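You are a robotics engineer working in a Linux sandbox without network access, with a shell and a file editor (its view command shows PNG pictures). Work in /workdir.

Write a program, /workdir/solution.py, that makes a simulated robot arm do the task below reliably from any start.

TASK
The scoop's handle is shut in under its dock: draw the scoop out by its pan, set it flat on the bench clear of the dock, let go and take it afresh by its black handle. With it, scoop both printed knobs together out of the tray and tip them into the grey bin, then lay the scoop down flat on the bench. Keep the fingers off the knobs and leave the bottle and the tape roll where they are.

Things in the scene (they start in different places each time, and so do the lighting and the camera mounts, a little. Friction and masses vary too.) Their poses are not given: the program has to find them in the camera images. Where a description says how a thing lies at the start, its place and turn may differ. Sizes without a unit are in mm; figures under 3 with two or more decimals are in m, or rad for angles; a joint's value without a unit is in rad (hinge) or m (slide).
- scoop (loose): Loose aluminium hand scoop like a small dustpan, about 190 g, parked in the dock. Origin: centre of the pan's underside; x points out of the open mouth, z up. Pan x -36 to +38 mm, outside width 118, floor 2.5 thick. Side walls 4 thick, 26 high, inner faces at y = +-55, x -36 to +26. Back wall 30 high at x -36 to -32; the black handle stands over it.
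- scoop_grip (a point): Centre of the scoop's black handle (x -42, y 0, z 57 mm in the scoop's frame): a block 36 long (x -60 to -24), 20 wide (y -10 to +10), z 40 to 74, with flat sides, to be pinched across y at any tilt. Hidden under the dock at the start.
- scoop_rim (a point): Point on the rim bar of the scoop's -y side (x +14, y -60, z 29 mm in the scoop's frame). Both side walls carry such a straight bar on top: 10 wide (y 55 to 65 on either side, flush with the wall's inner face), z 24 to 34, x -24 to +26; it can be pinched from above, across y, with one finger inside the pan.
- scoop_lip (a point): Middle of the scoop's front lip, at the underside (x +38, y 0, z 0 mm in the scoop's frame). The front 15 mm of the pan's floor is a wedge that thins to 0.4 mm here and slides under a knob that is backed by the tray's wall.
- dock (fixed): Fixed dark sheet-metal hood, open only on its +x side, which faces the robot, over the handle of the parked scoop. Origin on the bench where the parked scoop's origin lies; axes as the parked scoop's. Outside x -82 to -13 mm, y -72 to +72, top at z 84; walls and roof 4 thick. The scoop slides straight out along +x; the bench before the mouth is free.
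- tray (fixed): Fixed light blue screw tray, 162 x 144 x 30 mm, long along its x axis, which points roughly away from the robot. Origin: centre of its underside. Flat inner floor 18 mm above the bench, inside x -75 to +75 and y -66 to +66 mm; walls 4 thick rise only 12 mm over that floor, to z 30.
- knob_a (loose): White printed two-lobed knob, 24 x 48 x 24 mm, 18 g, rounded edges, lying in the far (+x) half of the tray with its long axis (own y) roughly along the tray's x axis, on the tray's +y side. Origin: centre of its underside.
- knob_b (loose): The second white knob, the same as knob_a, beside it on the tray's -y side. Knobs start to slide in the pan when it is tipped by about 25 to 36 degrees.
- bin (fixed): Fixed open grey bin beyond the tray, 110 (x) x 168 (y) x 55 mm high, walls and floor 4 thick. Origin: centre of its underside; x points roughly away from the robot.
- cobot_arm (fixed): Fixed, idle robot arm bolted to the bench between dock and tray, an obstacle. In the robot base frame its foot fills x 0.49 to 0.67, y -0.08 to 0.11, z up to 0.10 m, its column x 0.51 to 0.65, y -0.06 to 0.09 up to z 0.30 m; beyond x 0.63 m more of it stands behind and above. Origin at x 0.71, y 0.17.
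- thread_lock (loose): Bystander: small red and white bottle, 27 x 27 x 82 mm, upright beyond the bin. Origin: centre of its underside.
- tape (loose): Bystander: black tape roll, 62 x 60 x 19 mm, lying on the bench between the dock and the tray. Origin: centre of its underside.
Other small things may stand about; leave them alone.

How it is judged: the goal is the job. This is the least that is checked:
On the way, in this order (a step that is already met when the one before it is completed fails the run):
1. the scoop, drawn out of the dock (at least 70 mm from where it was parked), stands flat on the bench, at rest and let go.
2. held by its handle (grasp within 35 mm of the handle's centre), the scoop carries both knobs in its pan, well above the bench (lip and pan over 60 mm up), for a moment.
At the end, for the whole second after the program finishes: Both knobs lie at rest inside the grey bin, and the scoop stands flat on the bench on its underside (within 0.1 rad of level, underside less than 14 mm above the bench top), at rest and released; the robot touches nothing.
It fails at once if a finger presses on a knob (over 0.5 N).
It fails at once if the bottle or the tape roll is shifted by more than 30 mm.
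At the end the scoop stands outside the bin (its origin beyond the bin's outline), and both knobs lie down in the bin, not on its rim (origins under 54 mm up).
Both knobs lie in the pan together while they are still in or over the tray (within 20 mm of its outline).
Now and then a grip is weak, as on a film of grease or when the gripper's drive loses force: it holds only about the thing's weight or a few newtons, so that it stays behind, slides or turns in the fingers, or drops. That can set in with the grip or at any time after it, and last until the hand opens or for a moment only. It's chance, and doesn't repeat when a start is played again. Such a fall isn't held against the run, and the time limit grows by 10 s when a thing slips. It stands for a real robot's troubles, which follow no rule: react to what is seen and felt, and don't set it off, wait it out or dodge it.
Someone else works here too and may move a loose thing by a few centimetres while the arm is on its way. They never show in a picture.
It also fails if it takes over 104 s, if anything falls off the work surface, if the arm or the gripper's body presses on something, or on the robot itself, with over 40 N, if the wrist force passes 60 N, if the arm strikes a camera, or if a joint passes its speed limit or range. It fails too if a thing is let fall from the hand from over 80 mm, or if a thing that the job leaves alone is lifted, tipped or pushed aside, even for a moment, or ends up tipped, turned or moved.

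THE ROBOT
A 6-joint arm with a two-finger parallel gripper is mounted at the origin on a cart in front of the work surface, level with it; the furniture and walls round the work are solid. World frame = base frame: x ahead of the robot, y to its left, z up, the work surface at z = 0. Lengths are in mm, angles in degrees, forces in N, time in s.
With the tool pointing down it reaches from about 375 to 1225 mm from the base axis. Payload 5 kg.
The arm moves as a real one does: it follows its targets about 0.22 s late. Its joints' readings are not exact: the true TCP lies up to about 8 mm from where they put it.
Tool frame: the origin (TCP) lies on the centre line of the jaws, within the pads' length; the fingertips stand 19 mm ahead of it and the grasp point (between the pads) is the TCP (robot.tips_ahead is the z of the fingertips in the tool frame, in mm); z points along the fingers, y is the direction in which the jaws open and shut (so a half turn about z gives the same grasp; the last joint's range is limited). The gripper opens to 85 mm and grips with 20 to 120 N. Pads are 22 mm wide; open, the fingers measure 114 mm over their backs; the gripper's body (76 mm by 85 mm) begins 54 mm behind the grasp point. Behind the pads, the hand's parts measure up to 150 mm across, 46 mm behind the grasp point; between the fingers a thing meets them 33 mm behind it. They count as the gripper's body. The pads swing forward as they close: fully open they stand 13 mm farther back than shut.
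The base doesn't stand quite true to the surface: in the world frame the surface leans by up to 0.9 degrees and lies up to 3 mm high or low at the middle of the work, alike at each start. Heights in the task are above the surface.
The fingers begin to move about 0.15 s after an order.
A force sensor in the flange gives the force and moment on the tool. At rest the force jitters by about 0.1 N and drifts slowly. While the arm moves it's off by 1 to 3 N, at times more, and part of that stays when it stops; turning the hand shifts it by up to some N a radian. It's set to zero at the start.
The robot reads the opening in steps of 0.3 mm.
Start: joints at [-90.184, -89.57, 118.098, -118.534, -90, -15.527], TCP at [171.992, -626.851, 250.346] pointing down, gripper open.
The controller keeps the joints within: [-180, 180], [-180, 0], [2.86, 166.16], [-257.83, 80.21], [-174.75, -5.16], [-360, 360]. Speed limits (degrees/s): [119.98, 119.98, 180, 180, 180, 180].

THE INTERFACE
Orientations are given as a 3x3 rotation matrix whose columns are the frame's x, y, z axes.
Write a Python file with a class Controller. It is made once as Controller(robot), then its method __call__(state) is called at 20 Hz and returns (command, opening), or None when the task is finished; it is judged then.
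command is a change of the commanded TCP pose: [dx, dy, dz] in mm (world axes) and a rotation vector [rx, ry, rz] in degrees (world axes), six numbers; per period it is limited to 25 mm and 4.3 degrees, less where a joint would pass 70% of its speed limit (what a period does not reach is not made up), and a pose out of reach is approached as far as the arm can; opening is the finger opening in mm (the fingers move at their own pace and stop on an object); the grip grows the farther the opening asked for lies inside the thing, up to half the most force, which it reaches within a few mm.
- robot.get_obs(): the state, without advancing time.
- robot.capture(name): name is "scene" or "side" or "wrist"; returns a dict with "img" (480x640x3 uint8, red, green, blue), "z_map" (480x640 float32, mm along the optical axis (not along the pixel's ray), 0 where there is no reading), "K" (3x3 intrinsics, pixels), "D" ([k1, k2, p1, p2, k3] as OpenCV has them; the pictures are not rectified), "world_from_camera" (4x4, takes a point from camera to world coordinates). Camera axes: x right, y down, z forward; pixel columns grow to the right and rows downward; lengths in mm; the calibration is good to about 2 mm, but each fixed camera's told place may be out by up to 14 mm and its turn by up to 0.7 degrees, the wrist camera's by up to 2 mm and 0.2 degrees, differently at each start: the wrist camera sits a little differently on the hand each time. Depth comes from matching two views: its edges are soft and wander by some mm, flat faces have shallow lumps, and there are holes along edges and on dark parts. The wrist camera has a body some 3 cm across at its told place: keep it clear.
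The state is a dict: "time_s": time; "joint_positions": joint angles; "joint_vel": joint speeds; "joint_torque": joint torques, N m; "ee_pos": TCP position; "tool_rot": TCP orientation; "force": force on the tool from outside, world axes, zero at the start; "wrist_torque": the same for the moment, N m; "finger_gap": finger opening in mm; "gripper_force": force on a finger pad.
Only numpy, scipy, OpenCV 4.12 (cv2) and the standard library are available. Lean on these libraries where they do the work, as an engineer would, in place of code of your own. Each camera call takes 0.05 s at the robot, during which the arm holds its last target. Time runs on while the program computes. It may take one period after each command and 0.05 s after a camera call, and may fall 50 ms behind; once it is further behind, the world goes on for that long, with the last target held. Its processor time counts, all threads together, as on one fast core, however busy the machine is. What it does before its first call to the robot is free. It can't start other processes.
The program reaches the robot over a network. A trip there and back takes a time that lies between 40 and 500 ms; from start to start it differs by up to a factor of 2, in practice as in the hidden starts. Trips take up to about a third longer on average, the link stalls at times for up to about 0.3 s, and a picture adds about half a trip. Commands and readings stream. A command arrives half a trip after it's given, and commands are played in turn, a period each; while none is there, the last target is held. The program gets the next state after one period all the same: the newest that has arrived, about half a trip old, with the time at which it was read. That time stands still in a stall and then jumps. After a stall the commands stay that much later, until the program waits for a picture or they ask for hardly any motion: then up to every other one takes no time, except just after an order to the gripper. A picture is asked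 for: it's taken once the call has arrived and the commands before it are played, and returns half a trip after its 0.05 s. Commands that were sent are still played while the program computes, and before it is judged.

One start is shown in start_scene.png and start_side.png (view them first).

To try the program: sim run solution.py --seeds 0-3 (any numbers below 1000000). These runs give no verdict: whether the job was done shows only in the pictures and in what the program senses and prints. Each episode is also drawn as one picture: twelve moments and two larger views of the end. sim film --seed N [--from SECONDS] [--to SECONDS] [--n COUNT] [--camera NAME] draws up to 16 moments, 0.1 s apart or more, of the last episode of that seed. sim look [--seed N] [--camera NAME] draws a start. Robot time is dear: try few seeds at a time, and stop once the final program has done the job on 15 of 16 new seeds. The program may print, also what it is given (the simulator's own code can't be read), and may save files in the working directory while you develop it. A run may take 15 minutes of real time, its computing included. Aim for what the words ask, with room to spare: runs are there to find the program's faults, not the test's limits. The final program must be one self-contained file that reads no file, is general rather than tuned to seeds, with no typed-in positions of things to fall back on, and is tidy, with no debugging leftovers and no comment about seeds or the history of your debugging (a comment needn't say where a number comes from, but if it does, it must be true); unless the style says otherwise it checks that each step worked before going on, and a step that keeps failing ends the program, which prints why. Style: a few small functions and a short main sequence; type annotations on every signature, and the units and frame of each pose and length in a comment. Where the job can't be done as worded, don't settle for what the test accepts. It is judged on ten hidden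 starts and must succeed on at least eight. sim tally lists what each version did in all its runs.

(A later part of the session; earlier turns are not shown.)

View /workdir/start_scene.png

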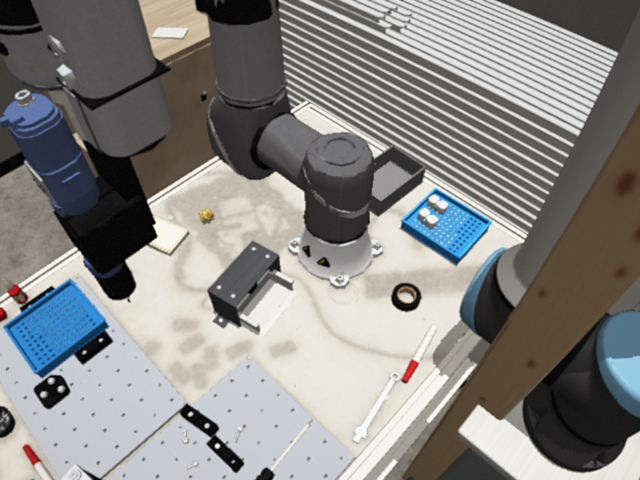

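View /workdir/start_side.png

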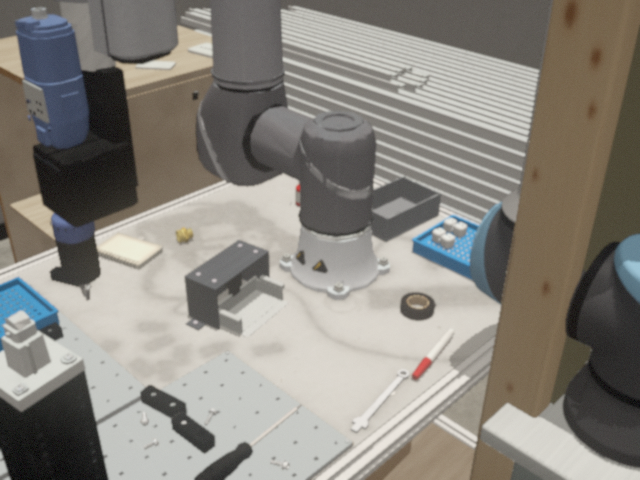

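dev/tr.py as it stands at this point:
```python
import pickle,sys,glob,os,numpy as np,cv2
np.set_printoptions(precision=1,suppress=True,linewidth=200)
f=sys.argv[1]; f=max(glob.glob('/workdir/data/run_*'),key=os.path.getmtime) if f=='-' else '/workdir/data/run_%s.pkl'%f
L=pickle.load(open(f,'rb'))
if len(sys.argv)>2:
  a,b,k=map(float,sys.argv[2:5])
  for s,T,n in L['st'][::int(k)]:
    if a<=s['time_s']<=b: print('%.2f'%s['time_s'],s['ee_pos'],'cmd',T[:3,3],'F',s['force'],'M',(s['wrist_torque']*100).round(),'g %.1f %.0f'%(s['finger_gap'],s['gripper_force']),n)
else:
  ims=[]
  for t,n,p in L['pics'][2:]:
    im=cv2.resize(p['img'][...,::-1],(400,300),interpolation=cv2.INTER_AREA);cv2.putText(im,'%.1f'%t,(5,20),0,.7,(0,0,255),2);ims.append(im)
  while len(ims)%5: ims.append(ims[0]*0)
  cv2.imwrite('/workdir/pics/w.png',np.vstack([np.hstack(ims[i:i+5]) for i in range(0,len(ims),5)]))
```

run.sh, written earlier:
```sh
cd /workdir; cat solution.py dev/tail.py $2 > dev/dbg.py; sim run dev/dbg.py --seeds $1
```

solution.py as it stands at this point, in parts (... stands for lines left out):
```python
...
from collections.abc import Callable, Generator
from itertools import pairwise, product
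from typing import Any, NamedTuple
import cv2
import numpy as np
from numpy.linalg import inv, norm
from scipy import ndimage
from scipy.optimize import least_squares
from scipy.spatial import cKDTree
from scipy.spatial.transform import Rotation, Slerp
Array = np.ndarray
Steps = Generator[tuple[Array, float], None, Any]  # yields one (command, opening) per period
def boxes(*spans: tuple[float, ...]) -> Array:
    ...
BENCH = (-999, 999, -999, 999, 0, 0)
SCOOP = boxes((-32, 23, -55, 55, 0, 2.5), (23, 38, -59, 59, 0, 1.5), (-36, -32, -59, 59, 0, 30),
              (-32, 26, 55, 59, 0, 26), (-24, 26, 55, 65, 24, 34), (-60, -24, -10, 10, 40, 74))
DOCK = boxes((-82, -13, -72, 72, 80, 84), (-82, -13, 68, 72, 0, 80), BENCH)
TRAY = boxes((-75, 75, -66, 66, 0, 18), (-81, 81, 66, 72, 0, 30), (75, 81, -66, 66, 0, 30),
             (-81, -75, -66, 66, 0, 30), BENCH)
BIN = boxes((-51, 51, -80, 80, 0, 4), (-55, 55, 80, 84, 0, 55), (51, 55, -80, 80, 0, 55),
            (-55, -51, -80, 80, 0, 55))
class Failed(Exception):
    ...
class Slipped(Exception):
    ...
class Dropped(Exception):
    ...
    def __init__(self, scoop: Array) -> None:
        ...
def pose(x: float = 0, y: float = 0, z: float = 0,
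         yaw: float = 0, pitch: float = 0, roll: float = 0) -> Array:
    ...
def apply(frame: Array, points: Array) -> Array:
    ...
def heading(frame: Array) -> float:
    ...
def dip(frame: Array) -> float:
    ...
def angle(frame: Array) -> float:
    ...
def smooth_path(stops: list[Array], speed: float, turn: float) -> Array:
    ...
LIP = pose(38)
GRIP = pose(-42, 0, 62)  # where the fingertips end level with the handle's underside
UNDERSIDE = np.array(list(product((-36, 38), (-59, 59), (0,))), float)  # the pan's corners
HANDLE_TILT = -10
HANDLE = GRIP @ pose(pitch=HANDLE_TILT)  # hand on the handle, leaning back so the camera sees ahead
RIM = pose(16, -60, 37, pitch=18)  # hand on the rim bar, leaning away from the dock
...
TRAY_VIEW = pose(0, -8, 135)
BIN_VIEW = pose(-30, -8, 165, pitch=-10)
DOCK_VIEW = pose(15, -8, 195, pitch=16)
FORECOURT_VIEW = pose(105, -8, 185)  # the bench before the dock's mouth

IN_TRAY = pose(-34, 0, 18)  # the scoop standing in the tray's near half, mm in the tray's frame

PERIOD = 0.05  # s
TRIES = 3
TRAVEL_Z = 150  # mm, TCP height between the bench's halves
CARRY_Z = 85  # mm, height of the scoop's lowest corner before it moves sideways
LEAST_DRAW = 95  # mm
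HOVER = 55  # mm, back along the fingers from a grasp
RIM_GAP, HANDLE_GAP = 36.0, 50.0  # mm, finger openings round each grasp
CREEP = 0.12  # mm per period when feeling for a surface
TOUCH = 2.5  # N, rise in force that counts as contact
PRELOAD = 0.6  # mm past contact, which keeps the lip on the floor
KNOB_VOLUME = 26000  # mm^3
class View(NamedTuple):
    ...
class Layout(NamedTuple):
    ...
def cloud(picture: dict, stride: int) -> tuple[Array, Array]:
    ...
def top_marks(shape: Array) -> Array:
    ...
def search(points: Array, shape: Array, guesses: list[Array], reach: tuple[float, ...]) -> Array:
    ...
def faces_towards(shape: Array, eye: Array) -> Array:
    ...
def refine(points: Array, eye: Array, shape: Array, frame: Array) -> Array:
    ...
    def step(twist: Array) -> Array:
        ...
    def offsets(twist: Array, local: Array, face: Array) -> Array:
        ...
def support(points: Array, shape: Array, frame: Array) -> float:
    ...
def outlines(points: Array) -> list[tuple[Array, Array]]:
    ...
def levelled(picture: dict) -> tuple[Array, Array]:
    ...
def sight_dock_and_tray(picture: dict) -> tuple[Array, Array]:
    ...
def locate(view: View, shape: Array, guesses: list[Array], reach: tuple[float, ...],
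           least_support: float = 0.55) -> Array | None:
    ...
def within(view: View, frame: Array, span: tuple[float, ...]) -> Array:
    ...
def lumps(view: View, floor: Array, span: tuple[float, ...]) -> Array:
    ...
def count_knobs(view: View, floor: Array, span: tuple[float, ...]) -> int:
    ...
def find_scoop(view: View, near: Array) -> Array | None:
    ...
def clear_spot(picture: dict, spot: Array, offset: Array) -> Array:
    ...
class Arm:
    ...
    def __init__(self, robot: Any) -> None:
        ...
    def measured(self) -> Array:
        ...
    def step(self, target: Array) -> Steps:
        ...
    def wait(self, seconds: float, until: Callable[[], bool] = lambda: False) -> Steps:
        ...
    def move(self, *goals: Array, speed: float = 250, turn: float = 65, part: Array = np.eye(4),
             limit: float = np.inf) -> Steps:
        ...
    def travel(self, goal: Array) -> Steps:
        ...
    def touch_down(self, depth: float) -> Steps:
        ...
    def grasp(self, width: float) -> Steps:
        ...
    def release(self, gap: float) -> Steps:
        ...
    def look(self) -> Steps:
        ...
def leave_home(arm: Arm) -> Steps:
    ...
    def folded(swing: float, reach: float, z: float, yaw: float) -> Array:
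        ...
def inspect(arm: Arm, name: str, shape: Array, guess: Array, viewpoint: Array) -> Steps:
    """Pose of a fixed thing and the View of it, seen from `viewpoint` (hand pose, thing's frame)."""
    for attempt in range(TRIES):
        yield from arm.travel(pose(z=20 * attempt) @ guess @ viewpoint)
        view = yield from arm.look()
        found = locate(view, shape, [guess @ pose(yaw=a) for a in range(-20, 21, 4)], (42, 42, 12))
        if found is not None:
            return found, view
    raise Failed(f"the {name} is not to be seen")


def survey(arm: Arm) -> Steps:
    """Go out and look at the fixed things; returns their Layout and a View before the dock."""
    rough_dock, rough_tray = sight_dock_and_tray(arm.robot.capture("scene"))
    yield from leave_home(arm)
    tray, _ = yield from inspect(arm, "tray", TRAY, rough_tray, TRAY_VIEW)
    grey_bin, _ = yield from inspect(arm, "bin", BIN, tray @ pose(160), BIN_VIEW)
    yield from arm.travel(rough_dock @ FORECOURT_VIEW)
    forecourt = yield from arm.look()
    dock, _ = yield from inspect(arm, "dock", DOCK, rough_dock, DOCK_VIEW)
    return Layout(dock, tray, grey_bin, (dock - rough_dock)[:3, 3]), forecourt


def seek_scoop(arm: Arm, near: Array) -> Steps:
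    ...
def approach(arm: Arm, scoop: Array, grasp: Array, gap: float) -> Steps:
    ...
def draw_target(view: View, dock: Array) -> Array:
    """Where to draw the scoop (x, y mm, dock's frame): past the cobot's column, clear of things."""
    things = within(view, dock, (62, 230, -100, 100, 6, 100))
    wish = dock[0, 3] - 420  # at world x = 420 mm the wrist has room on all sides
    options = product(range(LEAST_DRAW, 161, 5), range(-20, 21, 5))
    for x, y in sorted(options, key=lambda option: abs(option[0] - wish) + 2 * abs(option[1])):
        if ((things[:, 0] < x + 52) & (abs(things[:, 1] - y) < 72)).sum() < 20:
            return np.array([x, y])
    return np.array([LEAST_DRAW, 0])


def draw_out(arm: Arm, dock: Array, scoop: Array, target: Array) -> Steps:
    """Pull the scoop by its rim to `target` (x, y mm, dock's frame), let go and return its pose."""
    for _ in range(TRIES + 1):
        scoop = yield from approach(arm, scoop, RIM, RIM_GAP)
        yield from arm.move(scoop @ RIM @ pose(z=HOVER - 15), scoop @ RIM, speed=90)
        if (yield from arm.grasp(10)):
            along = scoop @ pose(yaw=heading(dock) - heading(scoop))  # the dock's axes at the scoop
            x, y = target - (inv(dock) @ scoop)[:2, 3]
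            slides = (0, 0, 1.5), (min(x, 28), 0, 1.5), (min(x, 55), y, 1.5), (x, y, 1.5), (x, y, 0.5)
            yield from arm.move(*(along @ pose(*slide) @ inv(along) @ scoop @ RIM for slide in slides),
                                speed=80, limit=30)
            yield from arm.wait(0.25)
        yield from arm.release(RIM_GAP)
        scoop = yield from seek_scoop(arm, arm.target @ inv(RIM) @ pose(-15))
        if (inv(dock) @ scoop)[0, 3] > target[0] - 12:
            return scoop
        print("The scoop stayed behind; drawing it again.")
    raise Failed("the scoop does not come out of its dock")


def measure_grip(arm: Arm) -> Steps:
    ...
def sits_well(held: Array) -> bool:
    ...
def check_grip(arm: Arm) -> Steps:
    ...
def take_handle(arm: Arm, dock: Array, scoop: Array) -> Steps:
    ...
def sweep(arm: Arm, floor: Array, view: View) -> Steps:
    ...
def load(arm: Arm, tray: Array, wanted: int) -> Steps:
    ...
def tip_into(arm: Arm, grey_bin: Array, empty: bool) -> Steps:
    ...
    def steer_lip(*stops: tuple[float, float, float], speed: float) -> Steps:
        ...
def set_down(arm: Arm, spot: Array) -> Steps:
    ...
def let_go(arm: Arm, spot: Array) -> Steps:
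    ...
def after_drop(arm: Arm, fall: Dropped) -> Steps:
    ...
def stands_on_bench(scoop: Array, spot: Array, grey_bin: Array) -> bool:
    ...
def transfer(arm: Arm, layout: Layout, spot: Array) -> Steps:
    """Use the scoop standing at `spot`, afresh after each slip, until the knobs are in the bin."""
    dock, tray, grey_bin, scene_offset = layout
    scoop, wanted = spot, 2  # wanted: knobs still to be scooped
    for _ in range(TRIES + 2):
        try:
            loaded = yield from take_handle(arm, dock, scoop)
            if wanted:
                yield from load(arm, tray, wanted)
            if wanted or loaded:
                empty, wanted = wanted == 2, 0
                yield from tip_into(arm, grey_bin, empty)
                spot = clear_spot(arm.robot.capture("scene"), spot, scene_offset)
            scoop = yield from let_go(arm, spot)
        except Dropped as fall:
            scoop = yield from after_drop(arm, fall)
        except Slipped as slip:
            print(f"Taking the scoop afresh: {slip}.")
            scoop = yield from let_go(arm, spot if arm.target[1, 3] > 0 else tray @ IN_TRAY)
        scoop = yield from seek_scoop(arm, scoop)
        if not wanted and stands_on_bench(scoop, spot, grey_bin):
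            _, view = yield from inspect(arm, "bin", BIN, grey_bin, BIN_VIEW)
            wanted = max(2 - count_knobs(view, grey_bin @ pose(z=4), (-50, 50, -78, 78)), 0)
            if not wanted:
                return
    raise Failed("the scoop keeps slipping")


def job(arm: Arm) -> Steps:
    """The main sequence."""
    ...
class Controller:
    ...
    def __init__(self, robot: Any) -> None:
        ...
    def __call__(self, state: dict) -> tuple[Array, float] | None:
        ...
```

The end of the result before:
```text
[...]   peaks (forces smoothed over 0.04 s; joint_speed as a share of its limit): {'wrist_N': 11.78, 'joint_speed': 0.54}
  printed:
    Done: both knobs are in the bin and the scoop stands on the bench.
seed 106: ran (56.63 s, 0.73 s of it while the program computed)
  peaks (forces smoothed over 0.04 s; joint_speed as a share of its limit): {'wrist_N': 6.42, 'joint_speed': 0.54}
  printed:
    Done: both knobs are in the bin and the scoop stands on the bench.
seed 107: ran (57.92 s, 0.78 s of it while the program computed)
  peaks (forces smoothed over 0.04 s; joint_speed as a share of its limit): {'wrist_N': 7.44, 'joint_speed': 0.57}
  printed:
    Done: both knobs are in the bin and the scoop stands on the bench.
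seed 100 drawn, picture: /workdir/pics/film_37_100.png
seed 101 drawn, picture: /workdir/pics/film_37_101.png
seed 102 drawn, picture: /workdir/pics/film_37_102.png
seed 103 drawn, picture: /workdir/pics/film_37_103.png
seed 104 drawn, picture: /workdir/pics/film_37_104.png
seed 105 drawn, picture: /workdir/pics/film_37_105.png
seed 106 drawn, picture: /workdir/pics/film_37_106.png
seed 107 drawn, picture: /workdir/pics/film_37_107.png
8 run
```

```bash
cd /workdir; sim run solution.py --seeds 108-115; python3 - <<'E'
import cv2,glob,numpy as np
for k,r in enumerate((range(100,108),range(108,116))):
    ims=[]
    for s in r:
        im=cv2.imread(glob.glob('pics/film_*_%d.png'%s)[0])[675:];im=cv2.resize(im,(960,360),interpolation=cv2.INTER_AREA);cv2.putText(im,str(s),(5,50),0,1,(0,0,255),2);ims.append(im)
    cv2.imwrite('pics/end%d.png'%k,np.vstack([np.hstack(ims[i:i+2]) for i in range(0,8,2)]))
E
```

View /workdir/pics/end0.png

View /workdir/pics/end1.png

```text
seed 108: ran (57.7 s, 0.92 s of it while the program computed)
  peaks (forces smoothed over 0.04 s; joint_speed as a share of its limit): {'wrist_N': 7.25, 'joint_speed': 0.54}
  printed:
    Done: both knobs are in the bin and the scoop stands on the bench.
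seed 109: ran (58.38 s, 0.75 s of it while the program computed)
  peaks (forces smoothed over 0.04 s; joint_speed as a share of its limit): {'wrist_N': 17.95, 'joint_speed': 0.54}
  printed:
    Done: both knobs are in the bin and the scoop stands on the bench.
seed 110: ran (58.52 s, 0.78 s of it while the program computed)
  peaks (forces smoothed over 0.04 s; joint_speed as a share of its limit): {'wrist_N': 6.89, 'joint_speed': 0.54}
  printed:
    Done: both knobs are in the bin and the scoop stands on the bench.
seed 111: ran (63.83 s, 1.01 s of it while the program computed)
  peaks (forces smoothed over 0.04 s; joint_speed as a share of its limit): {'wrist_N': 20.66, 'joint_speed': 0.54}
  printed:
    Taking the scoop afresh: the scoop has moved in the fingers.
    The scoop is not in the fingers; looking for it.
    Done: both knobs are in the bin and the scoop stands on the bench.
seed 112: ran (56.9 s, 0.66 s of it while the program computed)
  peaks (forces smoothed over 0.04 s; joint_speed as a share of its limit): {'wrist_N': 6.25, 'joint_speed': 0.54}
  printed:
    Done: both knobs are in the bin and the scoop stands on the bench.
seed 113: ran (57.99 s, 0.82 s of it while the program computed)
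  peaks (forces smoothed over 0.04 s; joint_speed as a share of its limit): {'wrist_N': 14.25, 'joint_speed': 0.54}
  printed:
    Done: both knobs are in the bin and the scoop stands on the bench.
seed 114: ran (57.17 s, 0.83 s of it while the program computed)
  peaks (forces smoothed over 0.04 s; joint_speed as a share of its limit): {'wrist_N': 9.98, 'joint_speed': 0.58}
  printed:
    Done: both knobs are in the bin and the scoop stands on the bench.
seed 115: ran (58.14 s, 0.82 s of it while the program computed)
  peaks (forces smoothed over 0.04 s; joint_speed as a share of its limit): {'wrist_N': 7.49, 'joint_speed': 0.52}
  printed:
    Done: both knobs are in the bin and the scoop stands on the bench.
seed 108 drawn, picture: /workdir/pics/film_45_108.png
seed 109 drawn, picture: /workdir/pics/film_45_109.png
seed 110 drawn, picture: /workdir/pics/film_45_110.png
seed 111 drawn, picture: /workdir/pics/film_45_111.png
seed 112 drawn, picture: /workdir/pics/film_45_112.png
seed 113 drawn, picture: /workdir/pics/film_45_113.png
seed 114 drawn, picture: /workdir/pics/film_45_114.png
seed 115 drawn, picture: /workdir/pics/film_45_115.png
8 run
```

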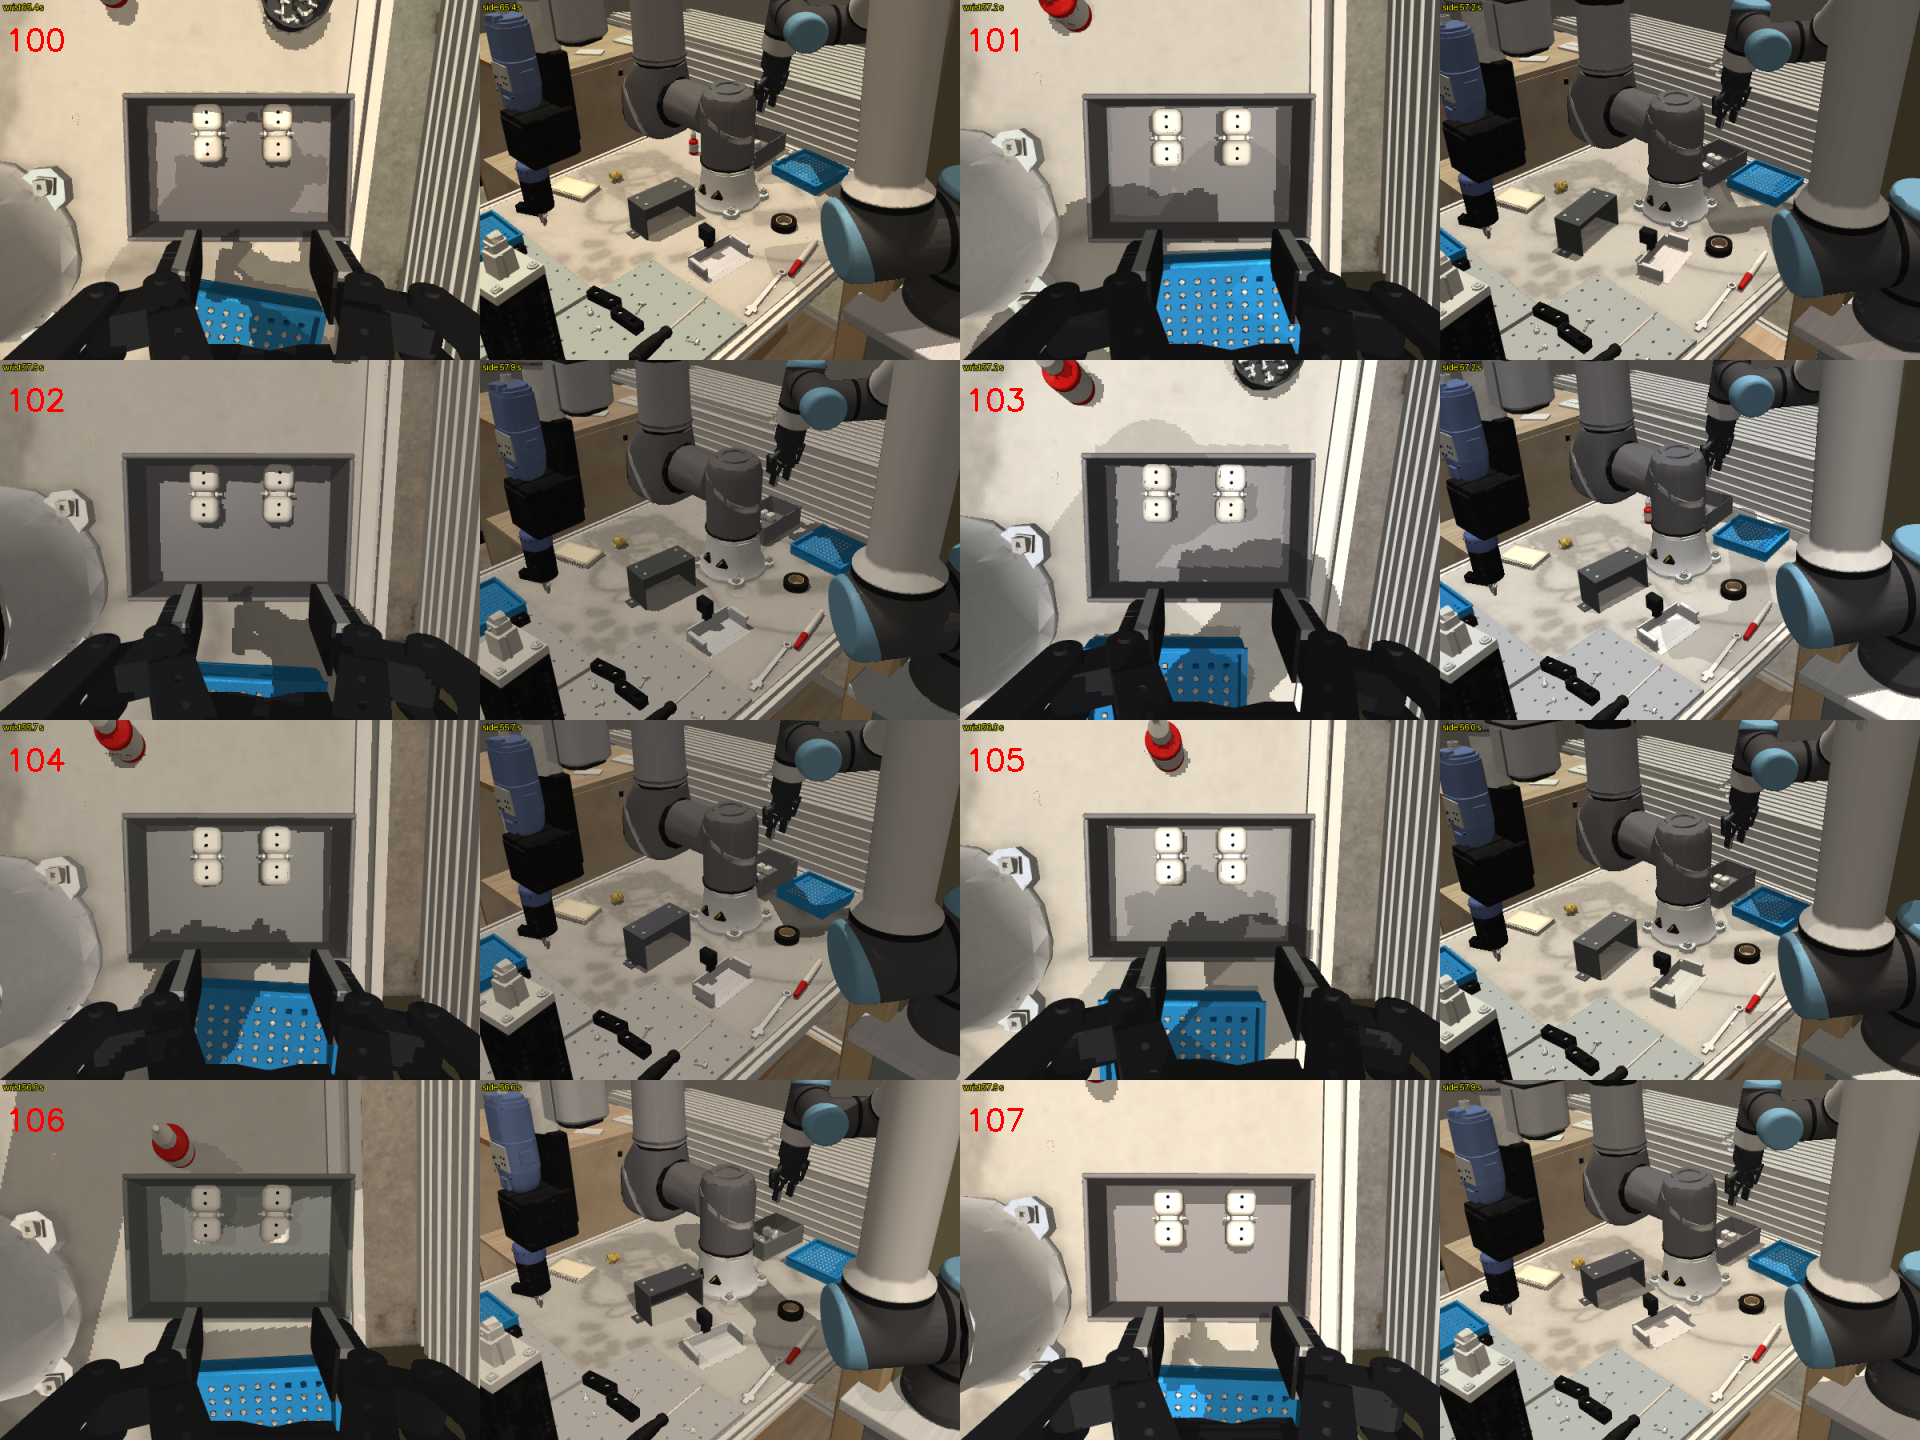

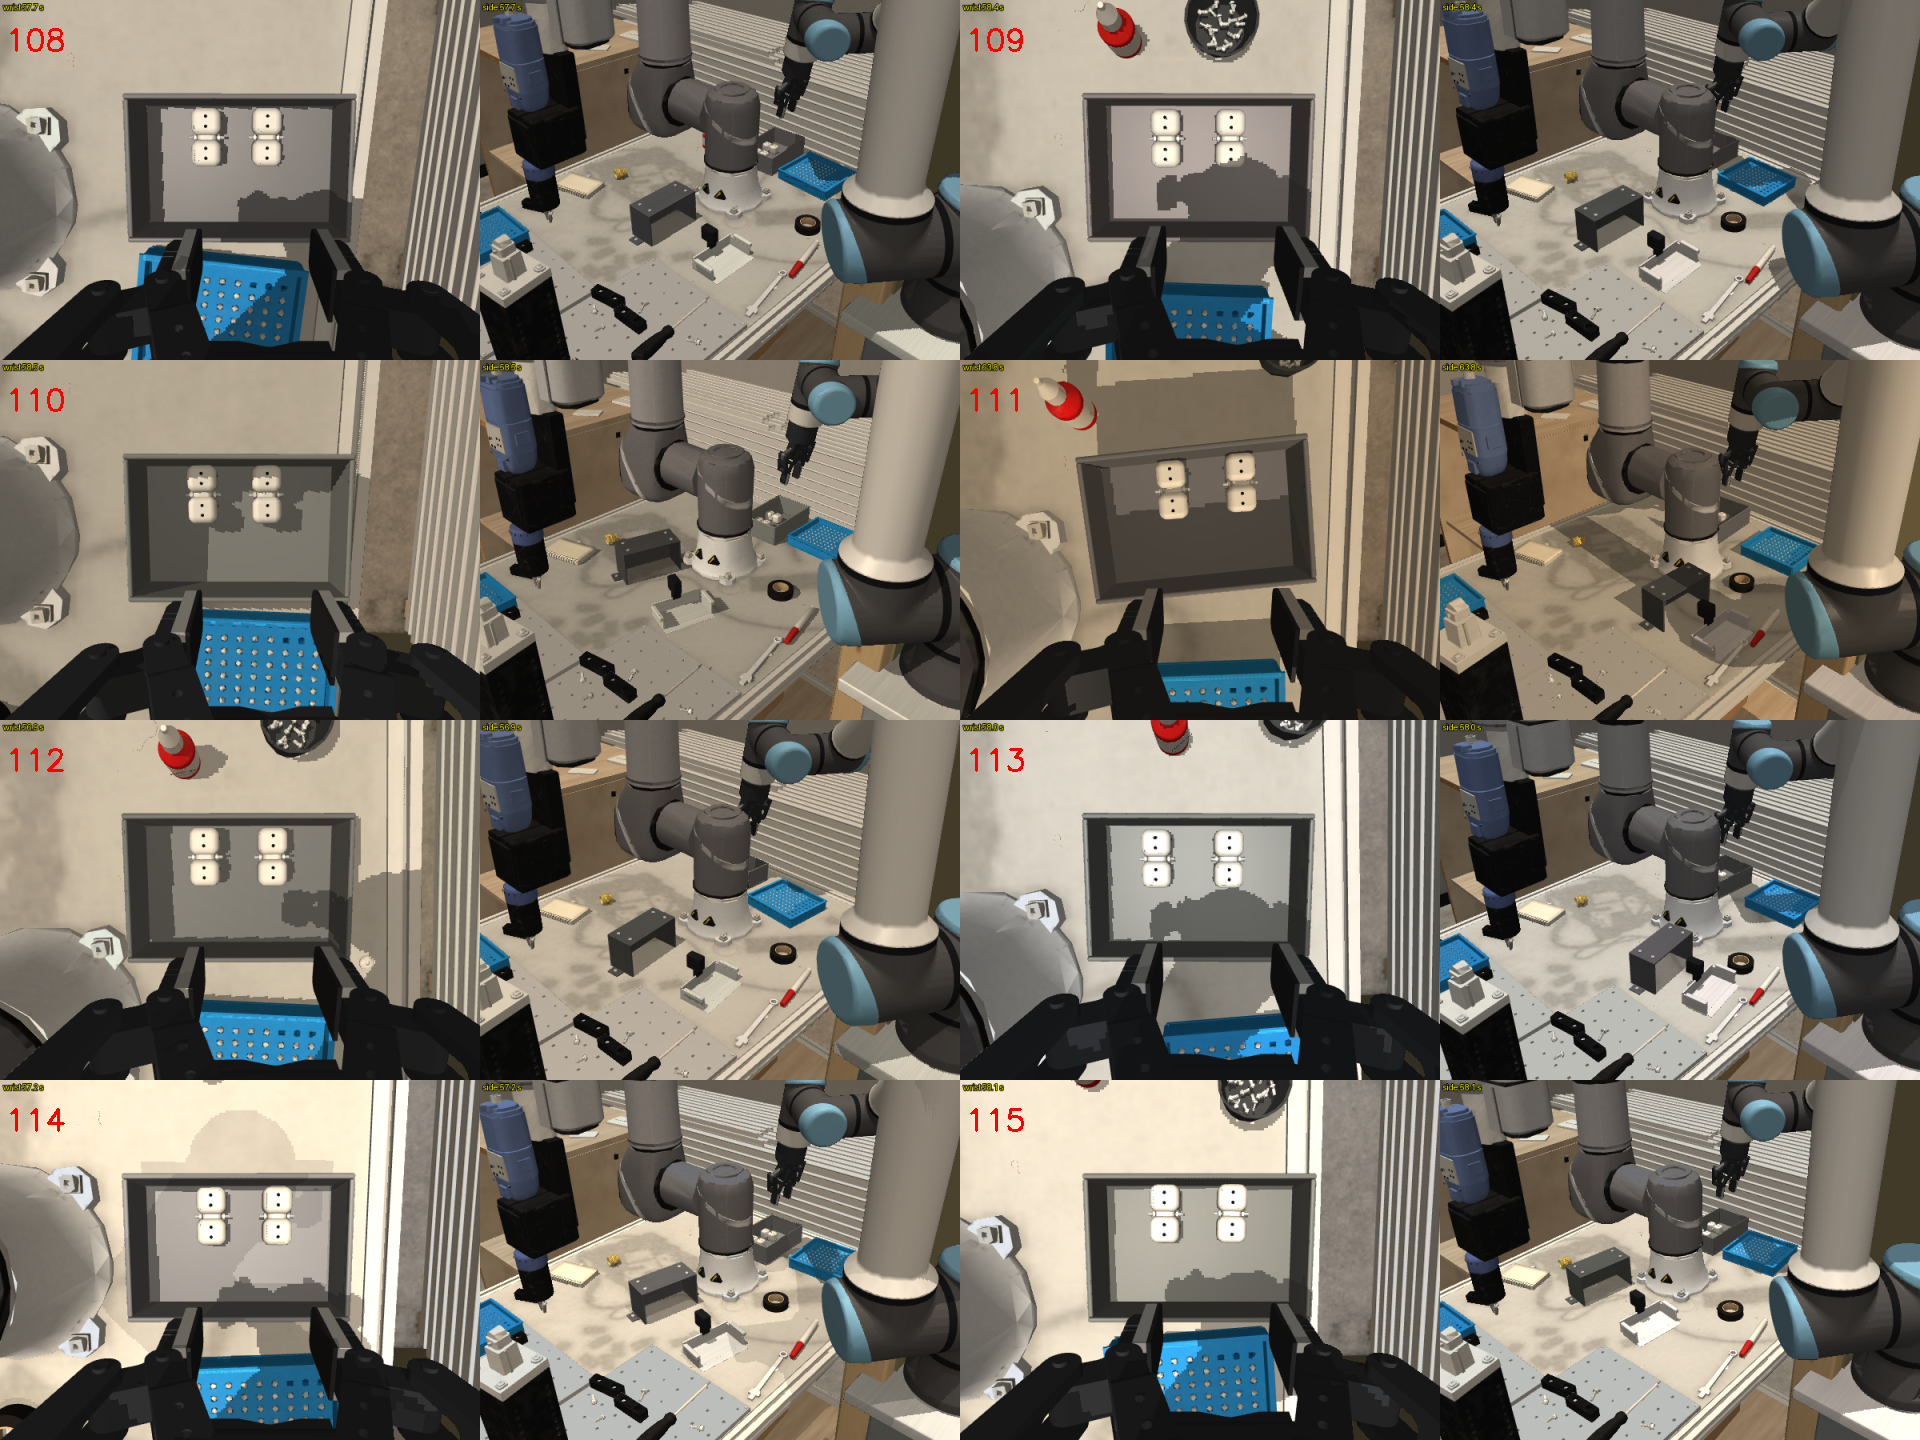

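```bash
cd /workdir; sim film --seed 111 --from 21 --to 51 --n 16 --camera wrist; rm -f data/run_*; sh dev/run.sh 111; cd dev; python3 tr.py -; python3 - <<'E'
import pickle,numpy as np,glob
np.set_printoptions(precision=1,suppress=True)
L=pickle.load(open(glob.glob('../data/run_*')[0],'rb'))
for s,T,n in L['st'][::3]:
    if np.linalg.norm(s['force'])>11: print('%.2f'%s['time_s'],s['force'],s['finger_gap'],n)
E
```

View /workdir/pics/w.png

```text
picture: /workdir/pics/part_4_111.png
seed 111: ran (82.78 s, 1.84 s of it while the program computed)
  peaks (forces smoothed over 0.04 s; joint_speed as a share of its limit): {'wrist_N': 19.14, 'joint_speed': 0.55}
  printed:
    /workdir/data/run_220969353.pkl
      5.2 tray [ 448.7 -190.5    8.3    1.6   -1.1   -1.1] 0.93 cpu 0.12
          knobs 1.99 [ 13. -37.   0.] [67.  43.  26.3]
      6.7 bin [ 657.4 -185.9   12.5   -0.5   -1.2   -1. ] 0.69 cpu 0.14
     12.0 dock [432.  178.7   5.  178.6   1.1   0.6] 0.85 cpu 0.12
          draw [95  0] wish 12
     13.4 scoop [ 432.8  180.8    4.1 -179.5    1.1    0.5] 0.85 cpu 0.18
     19.4 scoop [ 341.5  181.     3.3 -177.7    1.3    0.7] 0.94 cpu 0.20
     20.9 scoop [ 341.5  180.9    2.7 -177.8    1.4    0.8] 0.94 cpu 0.22
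     23.9 held [-0.7 -0.4 -0.9 -0.   1.8 -0.1] 0.96
     28.0 held [-0.7 -0.4 -0.9  0.   1.8 -0.1] 0.96
          strip [ 11.  -37.   14.2] [43.  41.  26.8]
     36.1 held [-0.8 -0.5 -0.9  0.1  1.7 -0.1] 0.96
          knobs 1.99 [ -7. -39.   0.] [39. 37. 26.]
     43.2 held [-0.7 -0.4 -0.9  0.1  1.6 -0.2] 0.96
          spot shift [0. 0.] offset [10.9 -4.5  5. ]
     47.4 held [-0.6 -0.4 -0.9  0.2  1.5 -0.2] 0.96
     51.4 scoop [ 339.5  180.7    5.6 -177.2   -3.3    0.7] 0.94 cpu 0.23
     52.6 scoop [ 339.8  180.4    4.9 -177.5   -3.3    0.8] 0.94 cpu 0.20
     60.6 scoop [ 339.5  180.7    5.6 -177.    -3.1    0.8] 0.94 cpu 0.24
     61.8 scoop [ 339.5  180.7    4.9 -177.2   -3.4    0.8] 0.93 cpu 0.20
     69.8 scoop [ 339.6  180.6    5.6 -177.3   -3.3    0.8] 0.96 cpu 0.22
     70.9 scoop [ 339.8  180.6    4.9 -177.2   -3.4    0.8] 0.94 cpu 0.21
     74.1 held [ -7.9  -0.7 -18.6   0.3   4.4   0. ] 0.96
    Taking the scoop afresh: the scoop has moved in the fingers.
    The scoop is not in the fingers; looking for it.
     76.9 scoop [ 351.8  180.9    3.3 -176.5    0.8    0.8] 0.93 cpu 0.20
     81.0 bin [ 663.4 -185.8   12.5    5.2   -1.    -1.1] 0.98 cpu 0.19
          knobs 1.64 [  7. -45.  14.] [49.  35.  26.2]
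    Done: both knobs are in the bin and the scoop stands on the bench.
seed 111 drawn, picture: /workdir/pics/film_46_111.png
1 run
15.29 [-5.  -4.3 13.8] 8.988 draw_out/grasp/wait
23.47 [ -4.2  -3.5 -13.4] 18.939 transfer/take_handle/move
39.27 [-3.3  5.3 24.1] 18.939 transfer/tip_into/steer_lip/move
40.77 [12.3  4.1  6.7] 18.939 transfer/tip_into/wait
40.92 [13.7  3.6  7.3] 18.939 transfer/tip_into/steer_lip/move
41.06 [14.9  4.   7.8] 18.939 transfer/tip_into/steer_lip/move
41.20 [14.2  2.9  6.7] 18.939 transfer/tip_into/steer_lip/move
41.36 [11.1  2.4  4.8] 18.939 transfer/tip_into/steer_lip/move
49.67 [-0.6 -1.5 13.5] 18.939 transfer/let_go/set_down/release/wait
49.83 [-0.3 -1.6 12.5] 18.939 transfer/let_go/set_down/release/wait
58.82 [-0.4 -0.5 11.2] 19.259999999999998 transfer/let_go/set_down/release/wait
58.96 [-0.8 -1.3 14.2] 19.259999999999998 transfer/let_go/set_down/release/wait
59.12 [-0.9 -1.4 13.9] 19.259999999999998 transfer/let_go/set_down/release/wait
67.98 [-2.3 -1.5 11.5] 19.259999999999998 transfer/let_go/set_down/wait
68.13 [-0.2 -1.6 12.5] 19.259999999999998 transfer/let_go/set_down/release/wait
68.19 [-0.3 -1.7 11.5] 19.259999999999998 transfer/let_go/set_down/release/wait
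```

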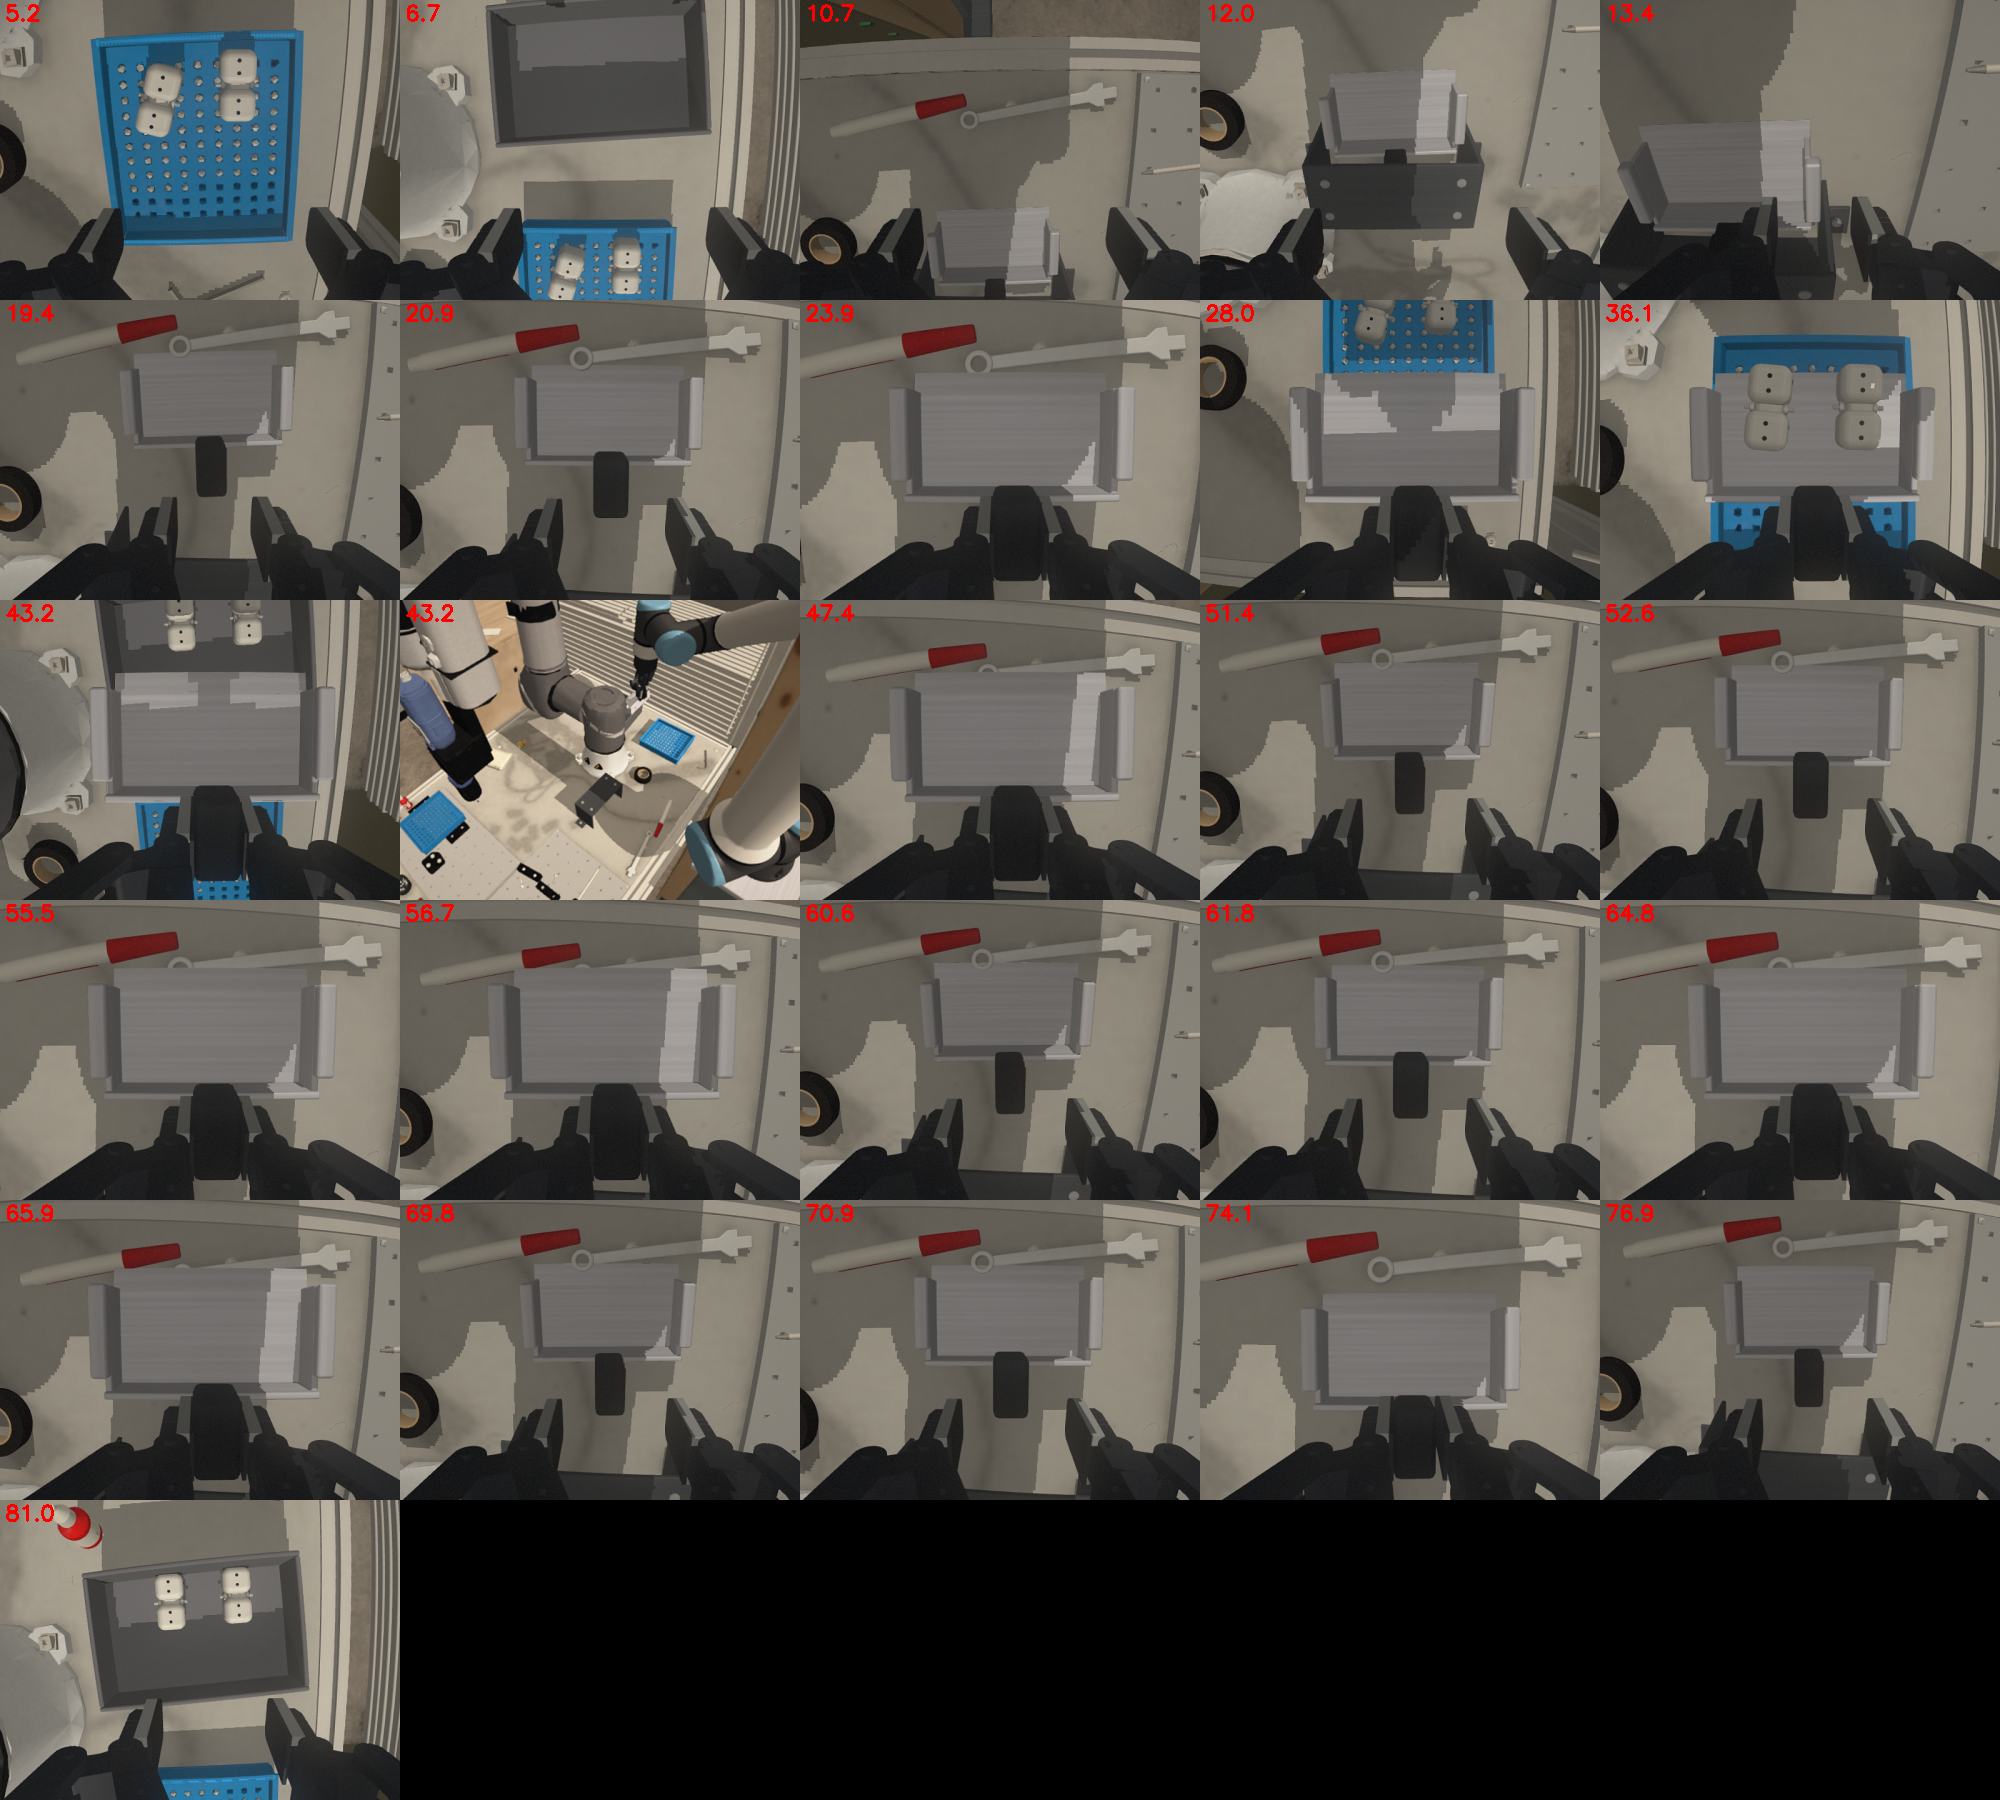

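```bash
cd /workdir; cp solution.py dev/v1.py; python3 - <<'E'
s=open('solution.py').read()
def rep(a,b):
    global s
    assert a in s,a
    s=s.replace(a,b)
def between(a,b,new):
    global s
    s=s[:s.index(a)]+new+s[s.index(b):]
between("    for attempt in range(TRIES):\n        yield from arm.travel(pose(z=20","    raise Failed(f\"the {name}",'''    for attempt in range(TRIES):
        yield from arm.travel(pose(z=25 * attempt) @ guess @ viewpoint)
        view = yield from arm.look()
        turned = [guess @ pose(yaw=yaw) for yaw in range(-20, 21, 4)]
        found = locate(view, shape, turned, (66, 66, 12), least_support=0.75)
        if found is not None:
            if norm((found - guess)[:2, 3]) < 35:  # near enough to have been wholly in view
                return found, view
            guess = found
''')
rep("tray @ pose(160), BIN_VIEW","tray @ pose(185), BIN_VIEW")
rep('''    dock, _ = yield from inspect(arm, "dock", DOCK, rough_dock, DOCK_VIEW)
''','''    dock, view = yield from inspect(arm, "dock", DOCK, rough_dock, DOCK_VIEW)
    parked = find_scoop(view, dock)
    if parked is not None and norm((parked - dock)[:2, 3]) < 8:
        dock[:2, 3] = parked[:2, 3]  # the same point, and the scoop shows it more sharply
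''')
between("    things = within(view, dock, (62","def draw_out",'''    def cost(target: tuple[int, int]) -> tuple[int, float]:
        x, y = target
        in_the_way = ((things[:, 0] < x + 52) & (abs(things[:, 1] - y) < 72)).sum()
        return max(in_the_way, 20), abs(x - wish) + 2 * abs(y)

    ground = within(view, dock, (62, 230, -100, 100, -10, 100))
    things = ground[ground[:, 2] > np.median(ground[:, 2]) + 2.5]
    wish = max(dock[0, 3] - 420, LEAST_DRAW + 10)  # at world x = 420 mm the wrist has most room
    return np.array(min(product(range(LEAST_DRAW, 161, 5), range(-20, 21, 5)), key=cost))


''')
rep("LEAST_DRAW = 95","LEAST_DRAW = 80")
rep("> target[0] - 12:","> max(target[0] - 12, LEAST_DRAW - 6):")
between("        if not wanted and stands_on_bench","    raise Failed(\"the scoop keeps slipping\")",'''        if not wanted and stands_on_bench(scoop, spot, grey_bin):
            seen, view = yield from inspect(arm, "bin", BIN, grey_bin, BIN_VIEW)
            wanted = max(2 - count_knobs(view, seen @ pose(z=4), (-50, 50, -78, 78)), 0)
            if not wanted:
                return
        elif not wanted and norm((scoop - spot)[:2, 3]) < 15:
            print("The scoop rests on something; moving it off.")
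            downhill = (inv(spot) @ scoop)[:2, 2]
            spot = spot @ pose(*10 * downhill / norm(downhill))
''')
rep('"the scoop keeps slipping"','"the job is still undone after several fresh grasps"')
open('solution.py','w').write(s)
E
rm -f data/run_*; sh dev/run.sh 111,5,0; python3 dev/tr.py $(ls -t data/run_* | tail -1 | grep -o '[0-9]*' ) 
```

```text
seed 111: ran (57.4 s, 1.0 s of it while the program computed)
  peaks (forces smoothed over 0.04 s; joint_speed as a share of its limit): {'wrist_N': 8.17, 'joint_speed': 0.54}
  printed:
    /workdir/data/run_221193191.pkl
      5.2 tray [ 448.7 -190.5    8.3    1.6   -1.1   -1.1] 0.93 cpu 0.22
          knobs 1.99 [ 13. -37.   0.] [67.  43.  26.3]
      6.8 bin [ 663.  -186.1   12.6    5.2   -1.1   -1.1] 1.00 cpu 0.23
     12.2 dock [431.8 179.    5.1 178.5   1.    0.7] 0.85 cpu 0.15
     12.2 scoop [ 432.9  179.6    5.2 -179.     1.     0.7] 0.85 cpu 0.18
          draw [ 80 -20] wish 13
     13.7 scoop [ 432.7  180.7    4.  -179.4    1.2    0.5] 0.85 cpu 0.20
     19.6 scoop [ 354.2  201.     2.9 -179.1    1.     0.7] 0.94 cpu 0.22
     21.0 scoop [ 354.4  200.5    2.5 -179.2    1.     0.8] 0.94 cpu 0.23
          strip [ 11.  -39.   14.2] [37.  41.  26.8]
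          knobs 2.00 [ -7. -37.  14.] [39. 37. 26.]
          spot shift [0. 0.] offset [11.8 -3.7  5.1]
     51.5 scoop [ 353.9  200.9    3.  -178.7    0.9    0.7] 0.94 cpu 0.24
     55.7 bin [ 663.5 -185.8   12.5    5.1   -1.1   -1.1] 1.00 cpu 0.21
          knobs 1.87 [  3.  -39.   14.3] [49.  35.  29.8]
    Done: both knobs are in the bin and the scoop stands on the bench.
seed 5: ran (58.15 s, 1.18 s of it while the program computed)
  peaks (forces smoothed over 0.04 s; joint_speed as a share of its limit): {'wrist_N': 7.55, 'joint_speed': 0.53}
  printed:
    /workdir/data/run_221193640.pkl
      5.5 tray [ 469.2 -209.3    6.7   -2.8   -1.1   -1.1] 0.91 cpu 0.22
          knobs 2.03 [ 15. -43.   0.] [63.  41.  26.1]
      7.1 bin [ 626.3 -212.3   10.2   -5.6   -1.1   -0.9] 0.84 cpu 0.20
     12.7 dock [456.  216.4   2.5 167.7   1.3   0.2] 0.89 cpu 0.18
     12.7 scoop [454.2 213.3   2.5 169.3   1.3   0.3] 0.85 cpu 0.20
          draw [90  0] wish 34
     14.2 scoop [453.7 213.6   1.6 168.9   1.3   0. ] 0.85 cpu 0.24
     20.1 scoop [367.4 232.    0.7 168.8   1.3   0.4] 0.96 cpu 0.22
     21.7 scoop [366.8 231.9   0.6 168.9   1.4   0.5] 0.94 cpu 0.21
          strip [ 13. -37.   0.] [37.  41.  27.3]
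          knobs 2.00 [ -7.  -45.   14.1] [39. 43. 26.]
          spot shift [0. 0.] offset [-5.1  0.4  2.5]
     52.2 scoop [367.6 232.2   0.8 169.1   1.3   0.4] 0.96 cpu 0.22
     56.3 bin [ 626.1 -212.8   10.3   -5.7   -1.2   -0.9] 1.00 cpu 0.22
          knobs 1.93 [  3. -45.  14.] [49.  35.  26.8]
    Done: both knobs are in the bin and the scoop stands on the bench.
seed 0: ran (61.47 s, 1.21 s of it while the program computed)
  peaks (forces smoothed over 0.04 s; joint_speed as a share of its limit): {'wrist_N': 16.23, 'joint_speed': 0.54}
  printed:
    /workdir/data/run_221193505.pkl
      5.2 tray [ 494.2 -239.9    9.9   -6.    -1.1   -0.8] 0.84 cpu 0.23
          knobs 1.96 [ 11. -41.   0.] [67.  39.  26.3]
      6.9 bin [ 688.8 -213.9   13.3    2.2   -1.    -0.9] 1.00 cpu 0.20
      8.1 bin [ 688.6 -213.3   13.5    2.5   -1.    -0.8] 1.00 cpu 0.17
     13.8 dock [588.4 244.2   7.2 174.2   1.2   0.6] 0.89 cpu 0.19
     13.8 scoop [584.7 247.8   7.1 172.4   1.1   0.6] 0.85 cpu 0.20
          draw [160  20] wish 165
     15.3 scoop [584.  249.6   6.4 172.3   1.3   0.4] 0.86 cpu 0.21
     22.1 scoop [425.6 243.3   3.7 172.8   1.2   0.6] 0.94 cpu 0.22
     23.9 scoop [425.6 243.4   3.2 172.5   1.3   0.7] 0.94 cpu 0.22
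          strip [  7. -41.   0.] [35.  37.  26.5]
          knobs 1.96 [ -7.  -39.   14.1] [39.  41.  25.9]
          spot shift [0. 0.] offset [10.1  9.4  7.2]
     55.2 scoop [425.2 243.    3.8 172.8   1.2   0.7] 0.92 cpu 0.24
     59.6 bin [ 688.7 -213.4   13.4    2.4   -1.    -0.9] 1.00 cpu 0.23
          knobs 1.91 [  1. -39.   0.] [49.  39.  49.8]
    Done: both knobs are in the bin and the scoop stands on the bench.
seed 0 drawn, picture: /workdir/pics/film_49_0.png
seed 5 drawn, picture: /workdir/pics/film_49_5.png
seed 111 drawn, picture: /workdir/pics/film_49_111.png
3 run
```

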